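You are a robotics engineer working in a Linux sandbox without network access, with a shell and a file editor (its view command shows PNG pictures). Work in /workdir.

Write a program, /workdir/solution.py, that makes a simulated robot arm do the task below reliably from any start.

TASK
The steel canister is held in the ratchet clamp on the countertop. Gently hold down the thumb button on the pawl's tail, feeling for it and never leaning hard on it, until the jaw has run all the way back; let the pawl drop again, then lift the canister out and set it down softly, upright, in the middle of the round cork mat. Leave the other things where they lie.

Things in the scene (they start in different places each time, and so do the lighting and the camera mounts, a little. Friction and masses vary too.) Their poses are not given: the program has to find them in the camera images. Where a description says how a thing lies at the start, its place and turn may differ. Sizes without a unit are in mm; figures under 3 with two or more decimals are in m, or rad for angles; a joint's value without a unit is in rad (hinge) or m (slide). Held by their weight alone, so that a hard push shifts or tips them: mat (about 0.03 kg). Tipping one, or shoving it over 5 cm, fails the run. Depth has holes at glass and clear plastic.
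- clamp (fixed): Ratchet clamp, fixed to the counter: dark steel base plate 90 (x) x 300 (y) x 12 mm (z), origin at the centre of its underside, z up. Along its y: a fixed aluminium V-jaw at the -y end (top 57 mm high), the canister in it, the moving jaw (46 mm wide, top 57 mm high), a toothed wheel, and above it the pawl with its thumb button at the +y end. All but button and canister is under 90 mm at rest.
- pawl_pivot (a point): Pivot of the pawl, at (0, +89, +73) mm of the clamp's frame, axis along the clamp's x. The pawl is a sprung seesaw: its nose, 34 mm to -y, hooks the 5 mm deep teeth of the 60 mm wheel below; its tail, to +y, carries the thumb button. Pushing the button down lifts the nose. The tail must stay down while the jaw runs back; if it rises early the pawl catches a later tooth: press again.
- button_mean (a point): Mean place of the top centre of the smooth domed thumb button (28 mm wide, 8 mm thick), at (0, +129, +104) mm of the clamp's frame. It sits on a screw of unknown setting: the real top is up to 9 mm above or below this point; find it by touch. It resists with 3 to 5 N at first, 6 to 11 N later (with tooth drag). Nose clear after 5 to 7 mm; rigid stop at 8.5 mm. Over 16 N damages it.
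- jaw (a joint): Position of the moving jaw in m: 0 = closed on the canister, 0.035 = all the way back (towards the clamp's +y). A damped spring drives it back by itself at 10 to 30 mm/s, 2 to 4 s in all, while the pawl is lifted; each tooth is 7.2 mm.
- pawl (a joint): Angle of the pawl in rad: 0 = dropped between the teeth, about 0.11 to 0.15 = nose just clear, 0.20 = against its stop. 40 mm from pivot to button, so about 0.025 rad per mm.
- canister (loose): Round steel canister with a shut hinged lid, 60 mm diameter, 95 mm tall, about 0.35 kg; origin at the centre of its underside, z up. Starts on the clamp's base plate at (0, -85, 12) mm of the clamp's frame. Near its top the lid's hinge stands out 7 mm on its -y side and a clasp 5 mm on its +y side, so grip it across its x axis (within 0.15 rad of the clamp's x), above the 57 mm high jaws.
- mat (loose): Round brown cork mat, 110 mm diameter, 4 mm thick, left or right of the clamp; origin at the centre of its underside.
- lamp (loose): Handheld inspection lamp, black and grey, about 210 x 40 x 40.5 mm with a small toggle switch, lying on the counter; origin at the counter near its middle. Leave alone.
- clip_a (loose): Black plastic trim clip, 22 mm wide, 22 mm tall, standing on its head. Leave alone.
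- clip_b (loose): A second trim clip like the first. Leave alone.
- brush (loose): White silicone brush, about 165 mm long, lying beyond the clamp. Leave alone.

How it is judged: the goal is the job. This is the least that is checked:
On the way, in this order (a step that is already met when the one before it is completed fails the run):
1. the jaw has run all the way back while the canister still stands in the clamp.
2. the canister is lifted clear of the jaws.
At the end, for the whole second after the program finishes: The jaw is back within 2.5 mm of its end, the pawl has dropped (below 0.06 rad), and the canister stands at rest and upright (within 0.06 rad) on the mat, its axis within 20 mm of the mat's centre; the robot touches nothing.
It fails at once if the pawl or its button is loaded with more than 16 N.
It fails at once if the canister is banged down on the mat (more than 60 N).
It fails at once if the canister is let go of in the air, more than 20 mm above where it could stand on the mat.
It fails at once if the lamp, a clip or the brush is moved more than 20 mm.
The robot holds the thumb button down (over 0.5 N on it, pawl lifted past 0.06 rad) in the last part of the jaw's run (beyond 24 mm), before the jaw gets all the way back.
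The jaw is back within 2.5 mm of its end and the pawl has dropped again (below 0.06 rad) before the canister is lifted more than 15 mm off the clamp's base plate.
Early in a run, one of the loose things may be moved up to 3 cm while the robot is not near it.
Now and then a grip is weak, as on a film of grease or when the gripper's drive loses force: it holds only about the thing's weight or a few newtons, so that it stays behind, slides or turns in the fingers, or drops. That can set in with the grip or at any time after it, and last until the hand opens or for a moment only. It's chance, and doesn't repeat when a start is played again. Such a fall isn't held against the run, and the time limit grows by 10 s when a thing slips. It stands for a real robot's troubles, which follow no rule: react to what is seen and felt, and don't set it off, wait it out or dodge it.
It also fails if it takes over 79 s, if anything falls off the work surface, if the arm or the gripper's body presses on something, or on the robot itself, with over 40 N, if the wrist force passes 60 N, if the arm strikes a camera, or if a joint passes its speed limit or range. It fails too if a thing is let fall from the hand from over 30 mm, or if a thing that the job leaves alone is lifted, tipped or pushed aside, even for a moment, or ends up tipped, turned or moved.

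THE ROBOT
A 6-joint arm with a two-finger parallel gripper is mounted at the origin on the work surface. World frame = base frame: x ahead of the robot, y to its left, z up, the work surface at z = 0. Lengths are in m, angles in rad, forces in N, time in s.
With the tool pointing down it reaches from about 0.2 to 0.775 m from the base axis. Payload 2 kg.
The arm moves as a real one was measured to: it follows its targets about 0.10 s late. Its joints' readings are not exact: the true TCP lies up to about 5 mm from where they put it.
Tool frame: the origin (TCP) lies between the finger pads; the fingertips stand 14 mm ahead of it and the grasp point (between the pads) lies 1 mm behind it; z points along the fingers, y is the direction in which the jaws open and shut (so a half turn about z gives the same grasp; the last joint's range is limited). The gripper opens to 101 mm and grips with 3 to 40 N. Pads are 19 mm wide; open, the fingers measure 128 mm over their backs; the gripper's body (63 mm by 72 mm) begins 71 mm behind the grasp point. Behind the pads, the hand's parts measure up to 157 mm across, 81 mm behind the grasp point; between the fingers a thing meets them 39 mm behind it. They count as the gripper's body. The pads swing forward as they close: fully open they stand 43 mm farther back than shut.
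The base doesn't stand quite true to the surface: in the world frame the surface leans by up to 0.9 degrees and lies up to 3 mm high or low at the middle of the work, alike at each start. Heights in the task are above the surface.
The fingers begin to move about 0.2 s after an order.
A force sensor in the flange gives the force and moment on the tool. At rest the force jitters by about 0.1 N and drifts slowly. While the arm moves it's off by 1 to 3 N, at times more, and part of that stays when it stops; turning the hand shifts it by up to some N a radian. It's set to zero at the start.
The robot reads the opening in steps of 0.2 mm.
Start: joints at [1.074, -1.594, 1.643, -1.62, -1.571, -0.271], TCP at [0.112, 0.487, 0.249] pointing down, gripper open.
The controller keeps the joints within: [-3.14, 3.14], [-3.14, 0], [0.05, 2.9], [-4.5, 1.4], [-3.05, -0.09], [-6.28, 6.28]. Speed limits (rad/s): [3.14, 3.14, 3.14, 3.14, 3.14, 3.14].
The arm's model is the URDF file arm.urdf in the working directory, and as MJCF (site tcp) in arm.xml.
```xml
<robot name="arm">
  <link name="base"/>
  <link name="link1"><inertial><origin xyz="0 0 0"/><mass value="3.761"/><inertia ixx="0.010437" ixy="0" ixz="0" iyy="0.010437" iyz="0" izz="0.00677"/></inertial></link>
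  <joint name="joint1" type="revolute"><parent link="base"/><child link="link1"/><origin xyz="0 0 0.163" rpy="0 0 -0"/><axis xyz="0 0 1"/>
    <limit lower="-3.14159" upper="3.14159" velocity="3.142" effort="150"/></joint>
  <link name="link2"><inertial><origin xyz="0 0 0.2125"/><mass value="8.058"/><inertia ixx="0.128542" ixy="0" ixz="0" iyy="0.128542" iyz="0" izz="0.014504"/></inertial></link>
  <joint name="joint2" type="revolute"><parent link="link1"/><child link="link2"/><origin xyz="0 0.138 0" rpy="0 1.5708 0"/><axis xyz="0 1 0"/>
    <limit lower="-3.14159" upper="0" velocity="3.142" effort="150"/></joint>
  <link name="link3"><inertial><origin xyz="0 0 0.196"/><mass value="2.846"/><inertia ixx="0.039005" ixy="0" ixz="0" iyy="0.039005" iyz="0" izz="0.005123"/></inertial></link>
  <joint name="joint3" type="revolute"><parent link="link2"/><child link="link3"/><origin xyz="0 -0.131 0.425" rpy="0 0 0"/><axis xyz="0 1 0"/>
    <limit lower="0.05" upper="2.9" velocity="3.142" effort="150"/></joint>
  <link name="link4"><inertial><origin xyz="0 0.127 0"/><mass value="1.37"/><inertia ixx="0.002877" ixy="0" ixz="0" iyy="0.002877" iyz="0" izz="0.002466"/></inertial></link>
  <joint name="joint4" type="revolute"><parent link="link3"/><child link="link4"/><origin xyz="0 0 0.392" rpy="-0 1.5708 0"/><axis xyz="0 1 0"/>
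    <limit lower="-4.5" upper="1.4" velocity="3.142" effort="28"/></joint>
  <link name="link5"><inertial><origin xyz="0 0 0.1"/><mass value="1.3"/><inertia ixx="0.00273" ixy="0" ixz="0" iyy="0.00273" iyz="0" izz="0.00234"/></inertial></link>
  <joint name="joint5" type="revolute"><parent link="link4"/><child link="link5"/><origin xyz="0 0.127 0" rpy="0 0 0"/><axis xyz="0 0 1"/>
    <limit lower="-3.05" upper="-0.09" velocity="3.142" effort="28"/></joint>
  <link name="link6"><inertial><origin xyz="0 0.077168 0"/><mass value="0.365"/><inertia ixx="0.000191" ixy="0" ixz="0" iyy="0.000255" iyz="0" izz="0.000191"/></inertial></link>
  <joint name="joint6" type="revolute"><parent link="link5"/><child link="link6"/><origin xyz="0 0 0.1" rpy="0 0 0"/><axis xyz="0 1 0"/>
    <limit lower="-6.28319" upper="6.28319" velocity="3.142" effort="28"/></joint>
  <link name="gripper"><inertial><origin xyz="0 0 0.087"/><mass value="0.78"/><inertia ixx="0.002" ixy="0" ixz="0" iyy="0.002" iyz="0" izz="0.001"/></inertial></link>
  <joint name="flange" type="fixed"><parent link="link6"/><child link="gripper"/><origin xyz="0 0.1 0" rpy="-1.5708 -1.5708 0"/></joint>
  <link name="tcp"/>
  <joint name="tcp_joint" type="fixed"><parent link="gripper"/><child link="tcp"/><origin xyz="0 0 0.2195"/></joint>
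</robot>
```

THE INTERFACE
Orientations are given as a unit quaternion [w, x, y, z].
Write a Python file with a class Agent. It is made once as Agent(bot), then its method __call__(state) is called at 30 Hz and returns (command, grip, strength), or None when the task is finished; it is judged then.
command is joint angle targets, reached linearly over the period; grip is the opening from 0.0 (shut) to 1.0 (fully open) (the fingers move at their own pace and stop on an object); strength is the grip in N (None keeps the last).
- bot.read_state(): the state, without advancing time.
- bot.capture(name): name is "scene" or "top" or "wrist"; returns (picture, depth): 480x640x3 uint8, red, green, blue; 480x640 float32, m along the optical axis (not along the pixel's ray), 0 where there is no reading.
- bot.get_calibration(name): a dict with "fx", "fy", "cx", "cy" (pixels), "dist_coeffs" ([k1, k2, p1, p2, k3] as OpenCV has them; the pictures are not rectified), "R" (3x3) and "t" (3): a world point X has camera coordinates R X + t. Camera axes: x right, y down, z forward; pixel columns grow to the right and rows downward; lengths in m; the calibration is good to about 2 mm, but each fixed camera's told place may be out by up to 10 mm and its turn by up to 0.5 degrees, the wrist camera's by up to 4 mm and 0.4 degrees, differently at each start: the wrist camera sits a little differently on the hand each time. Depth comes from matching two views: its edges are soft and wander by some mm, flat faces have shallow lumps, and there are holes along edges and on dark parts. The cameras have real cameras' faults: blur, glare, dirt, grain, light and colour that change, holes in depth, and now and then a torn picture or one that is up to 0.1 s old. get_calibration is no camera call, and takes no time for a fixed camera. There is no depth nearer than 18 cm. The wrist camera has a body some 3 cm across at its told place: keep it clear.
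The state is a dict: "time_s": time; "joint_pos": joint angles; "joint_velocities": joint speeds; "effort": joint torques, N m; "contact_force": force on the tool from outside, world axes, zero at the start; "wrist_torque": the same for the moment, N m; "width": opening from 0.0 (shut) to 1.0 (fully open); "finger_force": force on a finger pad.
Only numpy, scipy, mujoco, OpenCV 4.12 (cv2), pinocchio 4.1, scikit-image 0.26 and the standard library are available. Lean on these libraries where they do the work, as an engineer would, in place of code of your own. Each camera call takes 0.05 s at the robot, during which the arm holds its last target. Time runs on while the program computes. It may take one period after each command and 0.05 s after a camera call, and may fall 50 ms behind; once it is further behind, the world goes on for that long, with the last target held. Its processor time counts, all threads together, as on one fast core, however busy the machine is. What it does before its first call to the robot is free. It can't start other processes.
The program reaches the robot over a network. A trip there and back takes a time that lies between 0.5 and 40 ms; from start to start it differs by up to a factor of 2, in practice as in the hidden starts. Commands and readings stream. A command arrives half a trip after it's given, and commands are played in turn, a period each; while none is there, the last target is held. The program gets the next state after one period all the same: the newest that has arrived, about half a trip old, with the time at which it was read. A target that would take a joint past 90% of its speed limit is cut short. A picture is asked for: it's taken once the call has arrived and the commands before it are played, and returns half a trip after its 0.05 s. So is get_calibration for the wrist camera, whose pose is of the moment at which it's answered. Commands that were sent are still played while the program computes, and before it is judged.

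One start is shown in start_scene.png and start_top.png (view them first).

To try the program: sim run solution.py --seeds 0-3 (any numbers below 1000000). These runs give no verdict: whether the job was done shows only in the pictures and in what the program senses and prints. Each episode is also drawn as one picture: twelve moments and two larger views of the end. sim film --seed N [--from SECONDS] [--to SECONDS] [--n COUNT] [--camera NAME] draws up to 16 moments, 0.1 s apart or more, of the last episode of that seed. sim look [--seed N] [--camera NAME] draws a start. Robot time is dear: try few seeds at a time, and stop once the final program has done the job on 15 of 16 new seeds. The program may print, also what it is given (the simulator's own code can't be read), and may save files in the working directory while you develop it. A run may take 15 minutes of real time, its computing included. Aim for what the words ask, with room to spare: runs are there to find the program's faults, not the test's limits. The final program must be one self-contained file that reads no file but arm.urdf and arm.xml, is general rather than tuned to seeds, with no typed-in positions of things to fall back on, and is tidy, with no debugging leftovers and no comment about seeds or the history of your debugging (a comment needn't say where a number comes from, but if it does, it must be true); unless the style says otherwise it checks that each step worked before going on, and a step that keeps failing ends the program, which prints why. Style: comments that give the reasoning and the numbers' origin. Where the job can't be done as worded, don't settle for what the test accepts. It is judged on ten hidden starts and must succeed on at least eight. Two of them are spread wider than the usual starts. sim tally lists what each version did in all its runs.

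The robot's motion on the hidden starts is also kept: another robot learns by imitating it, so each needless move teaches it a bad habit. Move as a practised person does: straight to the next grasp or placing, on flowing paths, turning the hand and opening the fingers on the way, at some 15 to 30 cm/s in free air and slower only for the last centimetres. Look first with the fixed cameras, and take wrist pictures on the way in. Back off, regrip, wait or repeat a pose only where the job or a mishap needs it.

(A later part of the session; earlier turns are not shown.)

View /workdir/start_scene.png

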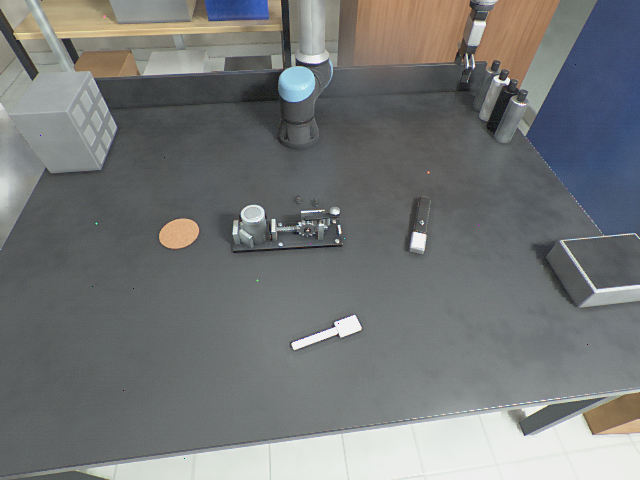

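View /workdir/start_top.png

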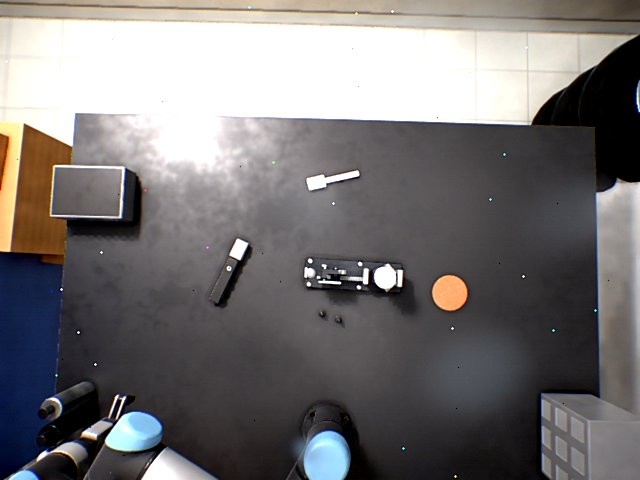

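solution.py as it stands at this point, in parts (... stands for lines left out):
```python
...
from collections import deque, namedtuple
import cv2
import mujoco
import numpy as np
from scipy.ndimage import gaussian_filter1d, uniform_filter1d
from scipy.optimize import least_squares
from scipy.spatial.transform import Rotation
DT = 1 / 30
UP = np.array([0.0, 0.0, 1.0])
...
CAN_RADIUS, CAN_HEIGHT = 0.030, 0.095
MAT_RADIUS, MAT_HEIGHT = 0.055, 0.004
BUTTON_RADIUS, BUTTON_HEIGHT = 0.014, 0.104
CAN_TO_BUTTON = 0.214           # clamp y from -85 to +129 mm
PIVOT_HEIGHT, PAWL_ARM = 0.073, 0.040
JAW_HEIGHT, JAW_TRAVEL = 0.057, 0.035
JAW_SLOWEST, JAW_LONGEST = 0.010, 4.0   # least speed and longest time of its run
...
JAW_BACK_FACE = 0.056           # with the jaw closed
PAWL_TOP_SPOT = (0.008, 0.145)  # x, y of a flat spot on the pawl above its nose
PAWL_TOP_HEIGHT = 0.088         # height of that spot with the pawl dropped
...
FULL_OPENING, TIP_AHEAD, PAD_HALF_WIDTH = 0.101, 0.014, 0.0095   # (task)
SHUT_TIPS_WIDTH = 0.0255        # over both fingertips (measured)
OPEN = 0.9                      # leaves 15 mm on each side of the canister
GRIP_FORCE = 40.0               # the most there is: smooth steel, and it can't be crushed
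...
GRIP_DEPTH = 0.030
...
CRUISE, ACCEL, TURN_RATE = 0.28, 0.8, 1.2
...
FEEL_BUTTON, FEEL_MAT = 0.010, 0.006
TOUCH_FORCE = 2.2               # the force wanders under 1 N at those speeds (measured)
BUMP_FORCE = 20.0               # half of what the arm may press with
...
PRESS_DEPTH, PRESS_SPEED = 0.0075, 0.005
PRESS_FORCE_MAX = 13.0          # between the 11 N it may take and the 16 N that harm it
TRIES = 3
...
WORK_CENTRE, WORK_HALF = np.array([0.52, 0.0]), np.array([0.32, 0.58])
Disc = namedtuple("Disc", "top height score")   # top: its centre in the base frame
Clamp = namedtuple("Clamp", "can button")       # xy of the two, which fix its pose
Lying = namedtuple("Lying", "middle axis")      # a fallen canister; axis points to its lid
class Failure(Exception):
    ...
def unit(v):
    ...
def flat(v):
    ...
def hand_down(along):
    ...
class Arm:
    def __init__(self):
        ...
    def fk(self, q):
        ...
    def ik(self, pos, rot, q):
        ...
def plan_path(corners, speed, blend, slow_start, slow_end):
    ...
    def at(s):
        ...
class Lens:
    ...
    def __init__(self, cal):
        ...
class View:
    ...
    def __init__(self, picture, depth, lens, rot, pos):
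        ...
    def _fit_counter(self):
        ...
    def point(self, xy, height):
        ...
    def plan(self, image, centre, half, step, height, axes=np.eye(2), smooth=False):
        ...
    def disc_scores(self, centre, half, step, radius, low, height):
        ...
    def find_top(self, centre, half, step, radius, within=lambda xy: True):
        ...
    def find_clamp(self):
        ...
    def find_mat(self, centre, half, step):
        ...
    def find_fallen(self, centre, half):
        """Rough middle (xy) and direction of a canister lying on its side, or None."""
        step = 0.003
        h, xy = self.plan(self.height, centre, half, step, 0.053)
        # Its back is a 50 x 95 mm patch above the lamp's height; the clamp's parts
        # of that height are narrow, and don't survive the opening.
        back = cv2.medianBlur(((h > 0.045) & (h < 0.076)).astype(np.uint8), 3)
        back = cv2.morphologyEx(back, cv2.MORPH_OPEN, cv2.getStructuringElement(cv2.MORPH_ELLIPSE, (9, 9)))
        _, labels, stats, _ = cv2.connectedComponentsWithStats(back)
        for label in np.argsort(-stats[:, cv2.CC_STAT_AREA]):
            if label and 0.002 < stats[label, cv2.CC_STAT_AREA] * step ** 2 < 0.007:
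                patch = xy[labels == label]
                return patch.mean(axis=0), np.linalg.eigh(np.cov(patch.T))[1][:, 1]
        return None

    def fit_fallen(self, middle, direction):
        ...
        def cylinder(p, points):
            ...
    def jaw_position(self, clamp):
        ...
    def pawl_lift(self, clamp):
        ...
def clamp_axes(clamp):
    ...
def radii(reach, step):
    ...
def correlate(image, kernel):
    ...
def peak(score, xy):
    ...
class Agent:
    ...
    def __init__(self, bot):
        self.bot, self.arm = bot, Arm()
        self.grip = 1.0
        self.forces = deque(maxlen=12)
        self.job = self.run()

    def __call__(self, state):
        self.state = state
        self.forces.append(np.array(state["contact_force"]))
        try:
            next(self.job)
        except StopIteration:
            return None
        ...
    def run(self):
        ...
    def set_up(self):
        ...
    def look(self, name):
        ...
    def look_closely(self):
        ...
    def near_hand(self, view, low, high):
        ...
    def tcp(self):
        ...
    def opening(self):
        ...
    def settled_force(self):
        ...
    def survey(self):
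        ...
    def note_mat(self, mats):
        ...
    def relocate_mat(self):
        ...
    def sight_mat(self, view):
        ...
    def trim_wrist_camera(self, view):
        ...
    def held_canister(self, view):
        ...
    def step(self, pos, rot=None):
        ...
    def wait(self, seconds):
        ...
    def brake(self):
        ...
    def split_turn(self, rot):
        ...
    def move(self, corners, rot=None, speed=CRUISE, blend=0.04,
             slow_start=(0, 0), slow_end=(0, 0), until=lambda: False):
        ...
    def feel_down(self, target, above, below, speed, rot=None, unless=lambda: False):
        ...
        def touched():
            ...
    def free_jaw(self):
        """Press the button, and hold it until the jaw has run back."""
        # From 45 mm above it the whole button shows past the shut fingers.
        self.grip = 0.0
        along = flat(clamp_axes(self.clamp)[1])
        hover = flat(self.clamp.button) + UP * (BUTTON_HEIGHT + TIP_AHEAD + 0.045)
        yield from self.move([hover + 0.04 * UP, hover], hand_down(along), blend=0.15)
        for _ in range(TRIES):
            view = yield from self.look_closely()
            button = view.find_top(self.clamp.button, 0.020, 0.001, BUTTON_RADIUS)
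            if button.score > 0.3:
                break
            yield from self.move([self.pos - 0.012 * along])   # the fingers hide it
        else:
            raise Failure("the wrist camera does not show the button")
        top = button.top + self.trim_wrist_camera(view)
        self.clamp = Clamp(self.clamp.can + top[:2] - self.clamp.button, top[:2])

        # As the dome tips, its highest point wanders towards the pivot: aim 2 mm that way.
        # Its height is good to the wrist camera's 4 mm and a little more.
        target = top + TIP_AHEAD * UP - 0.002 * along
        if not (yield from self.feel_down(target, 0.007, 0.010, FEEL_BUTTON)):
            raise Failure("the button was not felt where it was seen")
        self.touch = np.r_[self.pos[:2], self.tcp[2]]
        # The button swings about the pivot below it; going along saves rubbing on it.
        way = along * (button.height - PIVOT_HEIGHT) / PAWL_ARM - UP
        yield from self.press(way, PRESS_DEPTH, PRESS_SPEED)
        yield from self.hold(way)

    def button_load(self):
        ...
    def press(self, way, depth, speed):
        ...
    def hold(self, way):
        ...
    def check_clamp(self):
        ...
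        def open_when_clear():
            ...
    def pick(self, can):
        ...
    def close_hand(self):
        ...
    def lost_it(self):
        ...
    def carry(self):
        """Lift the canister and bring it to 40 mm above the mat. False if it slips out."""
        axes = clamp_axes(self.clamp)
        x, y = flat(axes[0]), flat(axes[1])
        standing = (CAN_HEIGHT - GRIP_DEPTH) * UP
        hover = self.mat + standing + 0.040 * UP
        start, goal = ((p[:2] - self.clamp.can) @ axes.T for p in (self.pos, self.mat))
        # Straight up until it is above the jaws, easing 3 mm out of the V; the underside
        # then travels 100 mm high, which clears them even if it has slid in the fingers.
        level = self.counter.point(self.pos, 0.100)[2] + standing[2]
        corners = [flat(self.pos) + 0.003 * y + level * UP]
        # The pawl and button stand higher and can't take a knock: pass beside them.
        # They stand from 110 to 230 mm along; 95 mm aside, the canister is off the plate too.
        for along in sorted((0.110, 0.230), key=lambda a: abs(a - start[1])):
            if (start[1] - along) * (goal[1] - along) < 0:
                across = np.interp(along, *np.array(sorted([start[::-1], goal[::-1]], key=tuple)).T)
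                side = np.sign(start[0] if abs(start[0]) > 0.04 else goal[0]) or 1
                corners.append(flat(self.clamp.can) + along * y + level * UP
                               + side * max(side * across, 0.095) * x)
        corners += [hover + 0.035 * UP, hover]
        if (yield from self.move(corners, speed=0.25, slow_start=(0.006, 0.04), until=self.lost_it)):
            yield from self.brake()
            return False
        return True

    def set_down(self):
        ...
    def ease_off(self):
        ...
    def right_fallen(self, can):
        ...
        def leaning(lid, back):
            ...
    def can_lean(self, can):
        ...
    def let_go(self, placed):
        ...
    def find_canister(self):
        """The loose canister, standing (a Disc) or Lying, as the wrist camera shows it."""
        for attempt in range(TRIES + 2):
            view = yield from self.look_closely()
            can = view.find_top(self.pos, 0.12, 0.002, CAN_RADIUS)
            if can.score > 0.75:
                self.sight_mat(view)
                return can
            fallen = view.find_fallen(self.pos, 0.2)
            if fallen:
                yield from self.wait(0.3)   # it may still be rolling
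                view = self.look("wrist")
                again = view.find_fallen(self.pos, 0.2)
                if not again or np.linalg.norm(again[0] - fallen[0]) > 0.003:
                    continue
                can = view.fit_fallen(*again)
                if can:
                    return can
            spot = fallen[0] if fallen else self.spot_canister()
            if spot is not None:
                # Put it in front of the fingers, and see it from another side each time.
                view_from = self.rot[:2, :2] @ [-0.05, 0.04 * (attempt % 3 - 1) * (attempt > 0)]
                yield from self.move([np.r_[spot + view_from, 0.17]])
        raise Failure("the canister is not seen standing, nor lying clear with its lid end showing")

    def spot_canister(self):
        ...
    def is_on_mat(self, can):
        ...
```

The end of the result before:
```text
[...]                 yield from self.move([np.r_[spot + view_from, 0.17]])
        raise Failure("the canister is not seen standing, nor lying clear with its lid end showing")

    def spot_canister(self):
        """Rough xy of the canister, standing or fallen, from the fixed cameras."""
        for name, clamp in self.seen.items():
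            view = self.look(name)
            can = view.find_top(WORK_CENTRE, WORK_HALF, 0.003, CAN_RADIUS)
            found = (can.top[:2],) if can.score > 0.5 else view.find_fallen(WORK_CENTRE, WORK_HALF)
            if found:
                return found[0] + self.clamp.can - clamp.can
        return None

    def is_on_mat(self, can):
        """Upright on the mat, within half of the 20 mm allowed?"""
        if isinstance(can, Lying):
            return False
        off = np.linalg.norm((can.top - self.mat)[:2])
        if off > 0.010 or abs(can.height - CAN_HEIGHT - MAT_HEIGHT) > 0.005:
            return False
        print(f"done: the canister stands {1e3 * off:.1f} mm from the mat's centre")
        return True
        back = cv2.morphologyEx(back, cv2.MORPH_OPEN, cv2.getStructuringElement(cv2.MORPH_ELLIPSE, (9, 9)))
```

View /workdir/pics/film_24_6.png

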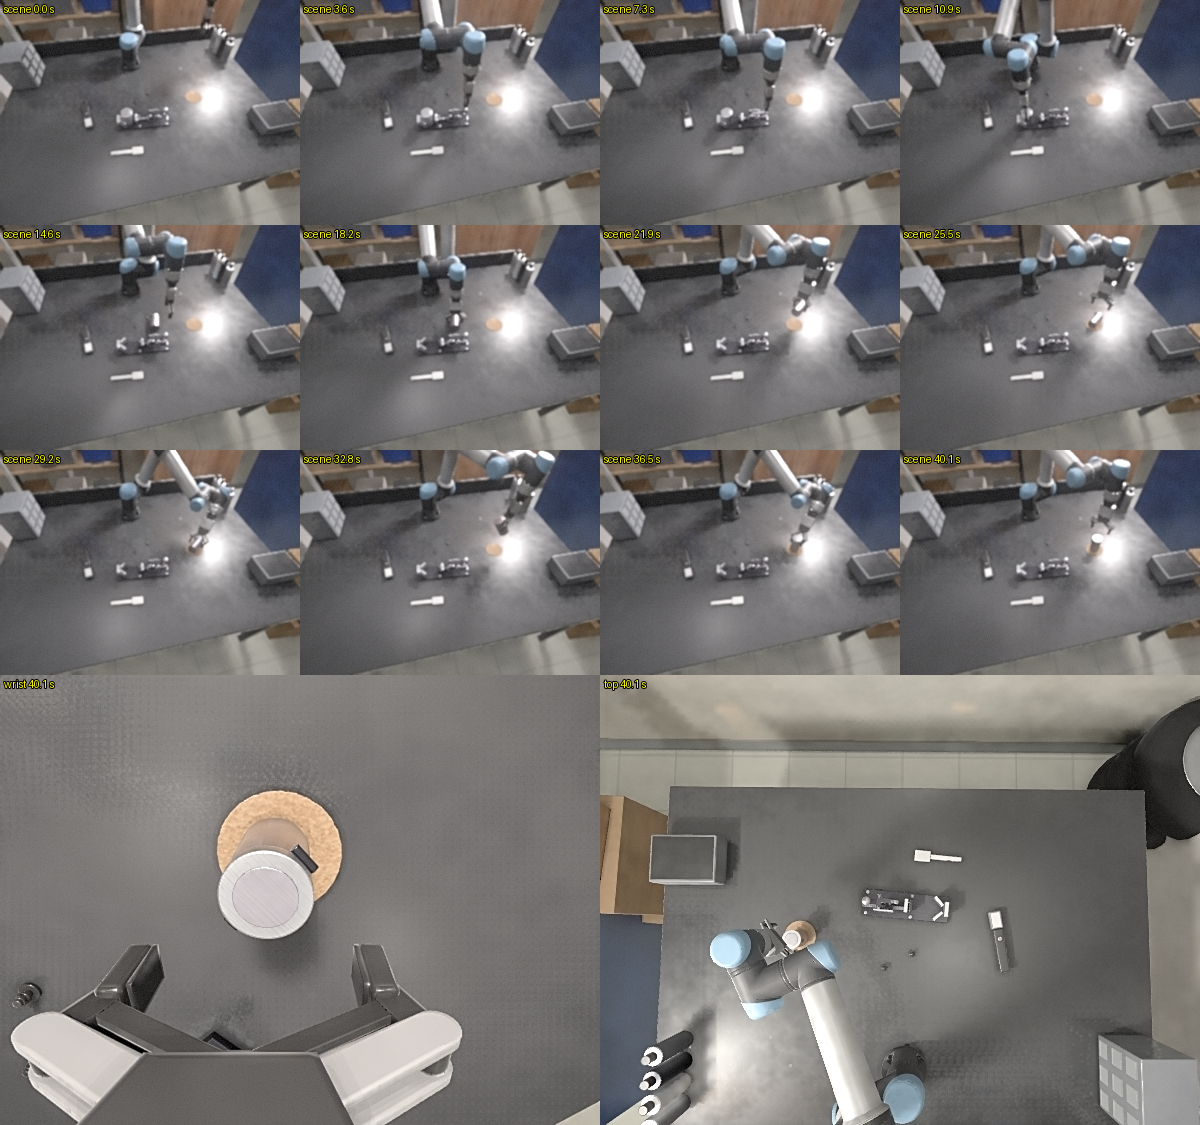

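```bash
cd /workdir; python3 - <<'E'
s=open('solution.py').read()
def rep(a,b):
    global s
    assert s.count(a)==1,(a,s.count(a)); s=s.replace(a,b)
rep('''        back = cv2.morphologyEx(back, cv2.MORPH_OPEN, cv2.getStructuringElement(cv2.MORPH_ELLIPSE, (9, 9)))
''','''        round_27mm = cv2.getStructuringElement(cv2.MORPH_ELLIPSE, (9, 9))
        back = cv2.morphologyEx(back, cv2.MORPH_OPEN, round_27mm)
''')
rep('''                across = np.interp(along, *np.array(sorted([start[::-1], goal[::-1]], key=tuple)).T)
''','''                across = start[0] + (goal[0] - start[0]) * (along - start[1]) / (goal[1] - start[1])
''')
rep("# Its height is good to the wrist camera's 4 mm and a little more.","# The wrist camera's height may be 4 mm out (task), so creep from 7 mm above.")
rep('''        self.forces = deque(maxlen=12)
        self.job''','''        self.forces = deque(maxlen=12)
        # What is learnt on the way.
        self.clamp = self.mat = None   # best estimates so far
        self.counter = None            # a wrist View, kept for its fit of the counter
        self.eye_pose = None           # the tool's pose at the last wrist picture
        self.touch = None              # the TCP at the first touch of the button
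        self.force_zero = None         # the upward force read just before a touch
        self.grip_attitude = None      # how to turn the hand for the standing canister
        self.held_opening = None
        self.job''')
rep('''                # Put it in front of the fingers, and see it from another side each time.
                view_from = self.rot[:2, :2] @ [-0.05, 0.04 * (attempt % 3 - 1) * (attempt > 0)]
                yield from self.move([np.r_[spot + view_from, 0.17]])''','''                # Put it in front of the fingers, and see it from another side each time.
                yield from self.move([np.r_[spot + self.rot[:2, :2] @ [-0.05, aside], 0.17]])''')
rep("for attempt in range(TRIES + 2):","for aside in (0, 0.04, -0.04, 0, 0.04):")
rep('''        # They stand from 110 to 230 mm along; 95 mm aside, the canister is off the plate too.''','''        # They reach from 110 to 230 mm along; 95 mm aside also keeps it off the 90 mm plate.''')
open('solution.py','w').write(s)
E
sim run solution.py --seeds 100-107
```

```text
seed 100: ran (17.86 s, 0.12 s of it while the program computed)
  peaks (forces smoothed over 0.04 s; joint_speed as a share of its limit): {'wrist_N': 8.93, 'joint_speed': 0.21}
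  printed:
    done: the canister stands 0.7 mm from the mat's centre
seed 101: ran (17.17 s, 0.12 s of it while the program computed)
  peaks (forces smoothed over 0.04 s; joint_speed as a share of its limit): {'wrist_N': 10.95, 'joint_speed': 0.24}
  printed:
    done: the canister stands 0.8 mm from the mat's centre
seed 102: ran (16.01 s, 0.12 s of it while the program computed)
  peaks (forces smoothed over 0.04 s; joint_speed as a share of its limit): {'wrist_N': 11.28, 'joint_speed': 0.24}
  printed:
    done: the canister stands 0.7 mm from the mat's centre
seed 103: ran (16.85 s, 0.12 s of it while the program computed)
  peaks (forces smoothed over 0.04 s; joint_speed as a share of its limit): {'wrist_N': 12.57, 'joint_speed': 0.28}
  printed:
    done: the canister stands 1.0 mm from the mat's centre
seed 104: ran (17.57 s, 0.07 s of it while the program computed)
  peaks (forces smoothed over 0.04 s; joint_speed as a share of its limit): {'wrist_N': 9.48, 'joint_speed': 0.19}
  printed:
    done: the canister stands 1.0 mm from the mat's centre
seed 105: ran (16.32 s, 0.12 s of it while the program computed)
  peaks (forces smoothed over 0.04 s; joint_speed as a share of its limit): {'wrist_N': 9.48, 'joint_speed': 0.22}
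  printed:
    done: the canister stands 0.7 mm from the mat's centre
seed 106: ran (17.23 s, 0.12 s of it while the program computed)
  peaks (forces smoothed over 0.04 s; joint_speed as a share of its limit): {'wrist_N': 9.58, 'joint_speed': 0.22}
  printed:
    done: the canister stands 1.0 mm from the mat's centre
seed 107: ran (16.62 s, 0.12 s of it while the program computed)
  peaks (forces smoothed over 0.04 s; joint_speed as a share of its limit): {'wrist_N': 10.92, 'joint_speed': 0.29}
  printed:
    done: the canister stands 0.6 mm from the mat's centre
seed 100 drawn, picture: /workdir/pics/film_34_100.png
seed 101 drawn, picture: /workdir/pics/film_34_101.png
seed 102 drawn, picture: /workdir/pics/film_34_102.png
seed 103 drawn, picture: /workdir/pics/film_34_103.png
seed 104 drawn, picture: /workdir/pics/film_34_104.png
seed 105 drawn, picture: /workdir/pics/film_34_105.png
seed 106 drawn, picture: /workdir/pics/film_34_106.png
seed 107 drawn, picture: /workdir/pics/film_34_107.png
8 run
```

```bash
cd /workdir; sim run solution.py --seeds 108-115; python3 - <<'E'
import cv2,glob,numpy as np
t=[]
for s in range(100,116):
    im=cv2.imread(glob.glob(f'/workdir/pics/film_*_{s}.png')[0])
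    a=np.hstack([cv2.resize(im[:225,:300],(240,180)),cv2.resize(im[450:675,900:],(240,180))]); b=cv2.resize(im[675:],(480,180))
    x=np.vstack([a,b]); cv2.putText(x,str(s),(200,20),0,.7,(0,255,0),2); t.append(x)
cv2.imwrite('/workdir/pics/ends.png',np.vstack([np.hstack(t[i:i+4]) for i in range(0,16,4)]))
E
sim tally
```

View /workdir/pics/ends.png

```text
seed 108: ran (16.39 s, 0.12 s of it while the program computed)
  peaks (forces smoothed over 0.04 s; joint_speed as a share of its limit): {'wrist_N': 10.42, 'joint_speed': 0.23}
  printed:
    done: the canister stands 1.4 mm from the mat's centre
seed 109: ran (17.29 s, 0.12 s of it while the program computed)
  peaks (forces smoothed over 0.04 s; joint_speed as a share of its limit): {'wrist_N': 10.17, 'joint_speed': 0.22}
  printed:
    done: the canister stands 1.6 mm from the mat's centre
seed 110: ran (18.04 s, 0.12 s of it while the program computed)
  peaks (forces smoothed over 0.04 s; joint_speed as a share of its limit): {'wrist_N': 10.01, 'joint_speed': 0.22}
  printed:
    done: the canister stands 0.5 mm from the mat's centre
seed 111: ran (17.42 s, 0.12 s of it while the program computed)
  peaks (forces smoothed over 0.04 s; joint_speed as a share of its limit): {'wrist_N': 12.14, 'joint_speed': 0.3}
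  printed:
    done: the canister stands 1.3 mm from the mat's centre
seed 112: ran (17.02 s, 0.1 s of it while the program computed)
  peaks (forces smoothed over 0.04 s; joint_speed as a share of its limit): {'wrist_N': 12.02, 'joint_speed': 0.19}
  printed:
    done: the canister stands 2.0 mm from the mat's centre
seed 113: ran (16.44 s, 0.07 s of it while the program computed)
  peaks (forces smoothed over 0.04 s; joint_speed as a share of its limit): {'wrist_N': 10.83, 'joint_speed': 0.25}
  printed:
    done: the canister stands 1.2 mm from the mat's centre
seed 114: ran (17.12 s, 0.12 s of it while the program computed)
  peaks (forces smoothed over 0.04 s; joint_speed as a share of its limit): {'wrist_N': 12.75, 'joint_speed': 0.28}
  printed:
    done: the canister stands 0.7 mm from the mat's centre
seed 115: ran (16.6 s, 0.12 s of it while the program computed)
  peaks (forces smoothed over 0.04 s; joint_speed as a share of its limit): {'wrist_N': 11.18, 'joint_speed': 0.3}
  printed:
    done: the canister stands 1.2 mm from the mat's centre
seed 108 drawn, picture: /workdir/pics/film_42_108.png
seed 109 drawn, picture: /workdir/pics/film_42_109.png
seed 110 drawn, picture: /workdir/pics/film_42_110.png
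seed 111 drawn, picture: /workdir/pics/film_42_111.png
seed 112 drawn, picture: /workdir/pics/film_42_112.png
seed 113 drawn, picture: /workdir/pics/film_42_113.png
seed 114 drawn, picture: /workdir/pics/film_42_114.png
seed 115 drawn, picture: /workdir/pics/film_42_115.png
8 run
versions 1-3: 10 runs
version 4, dev.py: 6 runs, on seeds 5-10; peak wrist force 16 N, highest fall 0 mm, largest shift of a thing to be left alone 0 mm
version 5, dev.py: 1 runs, on seeds 11; peak wrist force 9 N, highest fall 0 mm, largest shift of a thing to be left alone 0 mm
version 6, dev.py: 1 runs, on seeds 6; peak wrist force 10 N, highest fall 72 mm, largest shift of a thing to be left alone 0 mm
version 7, dev.py: 1 runs, on seeds 12; peak wrist force 12 N, highest fall 0 mm, largest shift of a thing to be left alone 0 mm
version 8, dev.py: 1 runs, on seeds 13; peak wrist force 9 N, highest fall 0 mm, largest shift of a thing to be left alone 0 mm
version 9, dev.py: 1 runs, on seeds 7; peak wrist force 10 N, highest fall 26 mm, largest shift of a thing to be left alone 0 mm
version 10, dev.py: 1 runs, on seeds 6; peak wrist force 10 N, highest fall 74 mm, largest shift of a thing to be left alone 1 mm
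version 11, dev.py: 1 runs, on seeds 7; peak wrist force 10 N, highest fall 20 mm, largest shift of a thing to be left alone 0 mm
version 12, dev.py: 1 runs, on seeds 6; peak wrist force 12 N, highest fall 70 mm, largest shift of a thing to be left alone 1 mm
version 13, dev.py: 1 runs, on seeds 14; peak wrist force 10 N, highest fall 20 mm, largest shift of a thing to be left alone 0 mm
version 14, dev.py: 1 runs, on seeds 9; peak wrist force 11 N, highest fall 56 mm, largest shift of a thing to be left alone 0 mm
version 15, solution.py as it stands: 16 runs, on seeds 100-115; peak wrist force 13 N, highest fall 0 mm, largest shift of a thing to be left alone 0 mm
```

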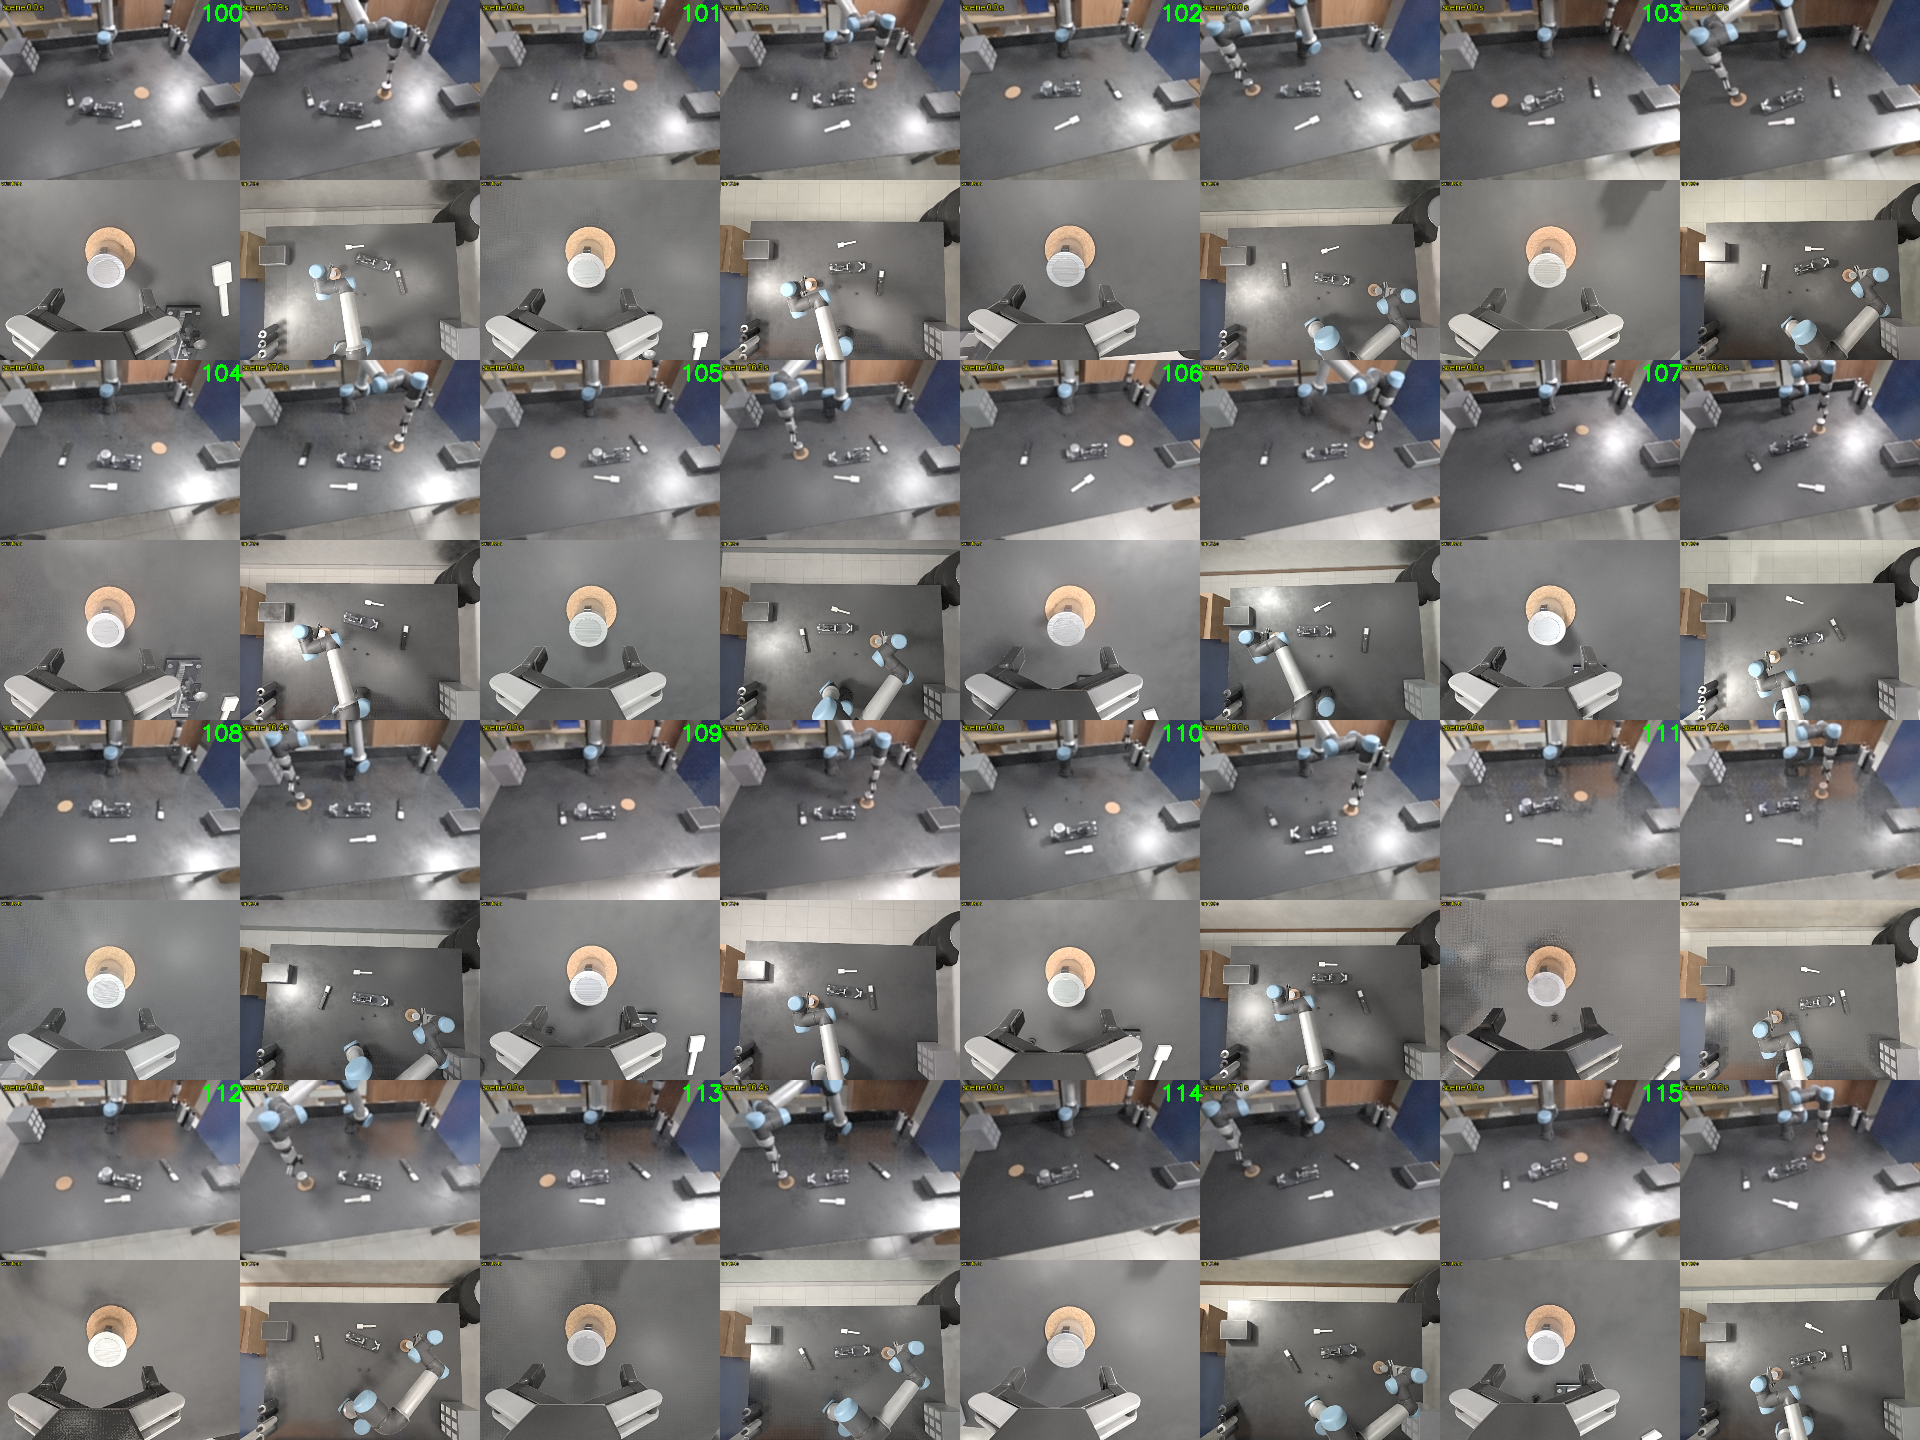

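```bash
cd /workdir; mkdir -p dev; mv common.py probe?.py t?.py v?.py plot.py show.py dev.py devtail.py fault.py out.txt data dev/; rm -rf __pycache__; ls; sim tally | tail -1
```

```text
arm.urdf
arm.xml
dev
pics
solution.py
start_scene.png
start_top.png
version 15, solution.py as it stands: 16 runs, on seeds 100-115; peak wrist force 13 N, highest fall 0 mm, largest shift of a thing to be left alone 0 mm
```

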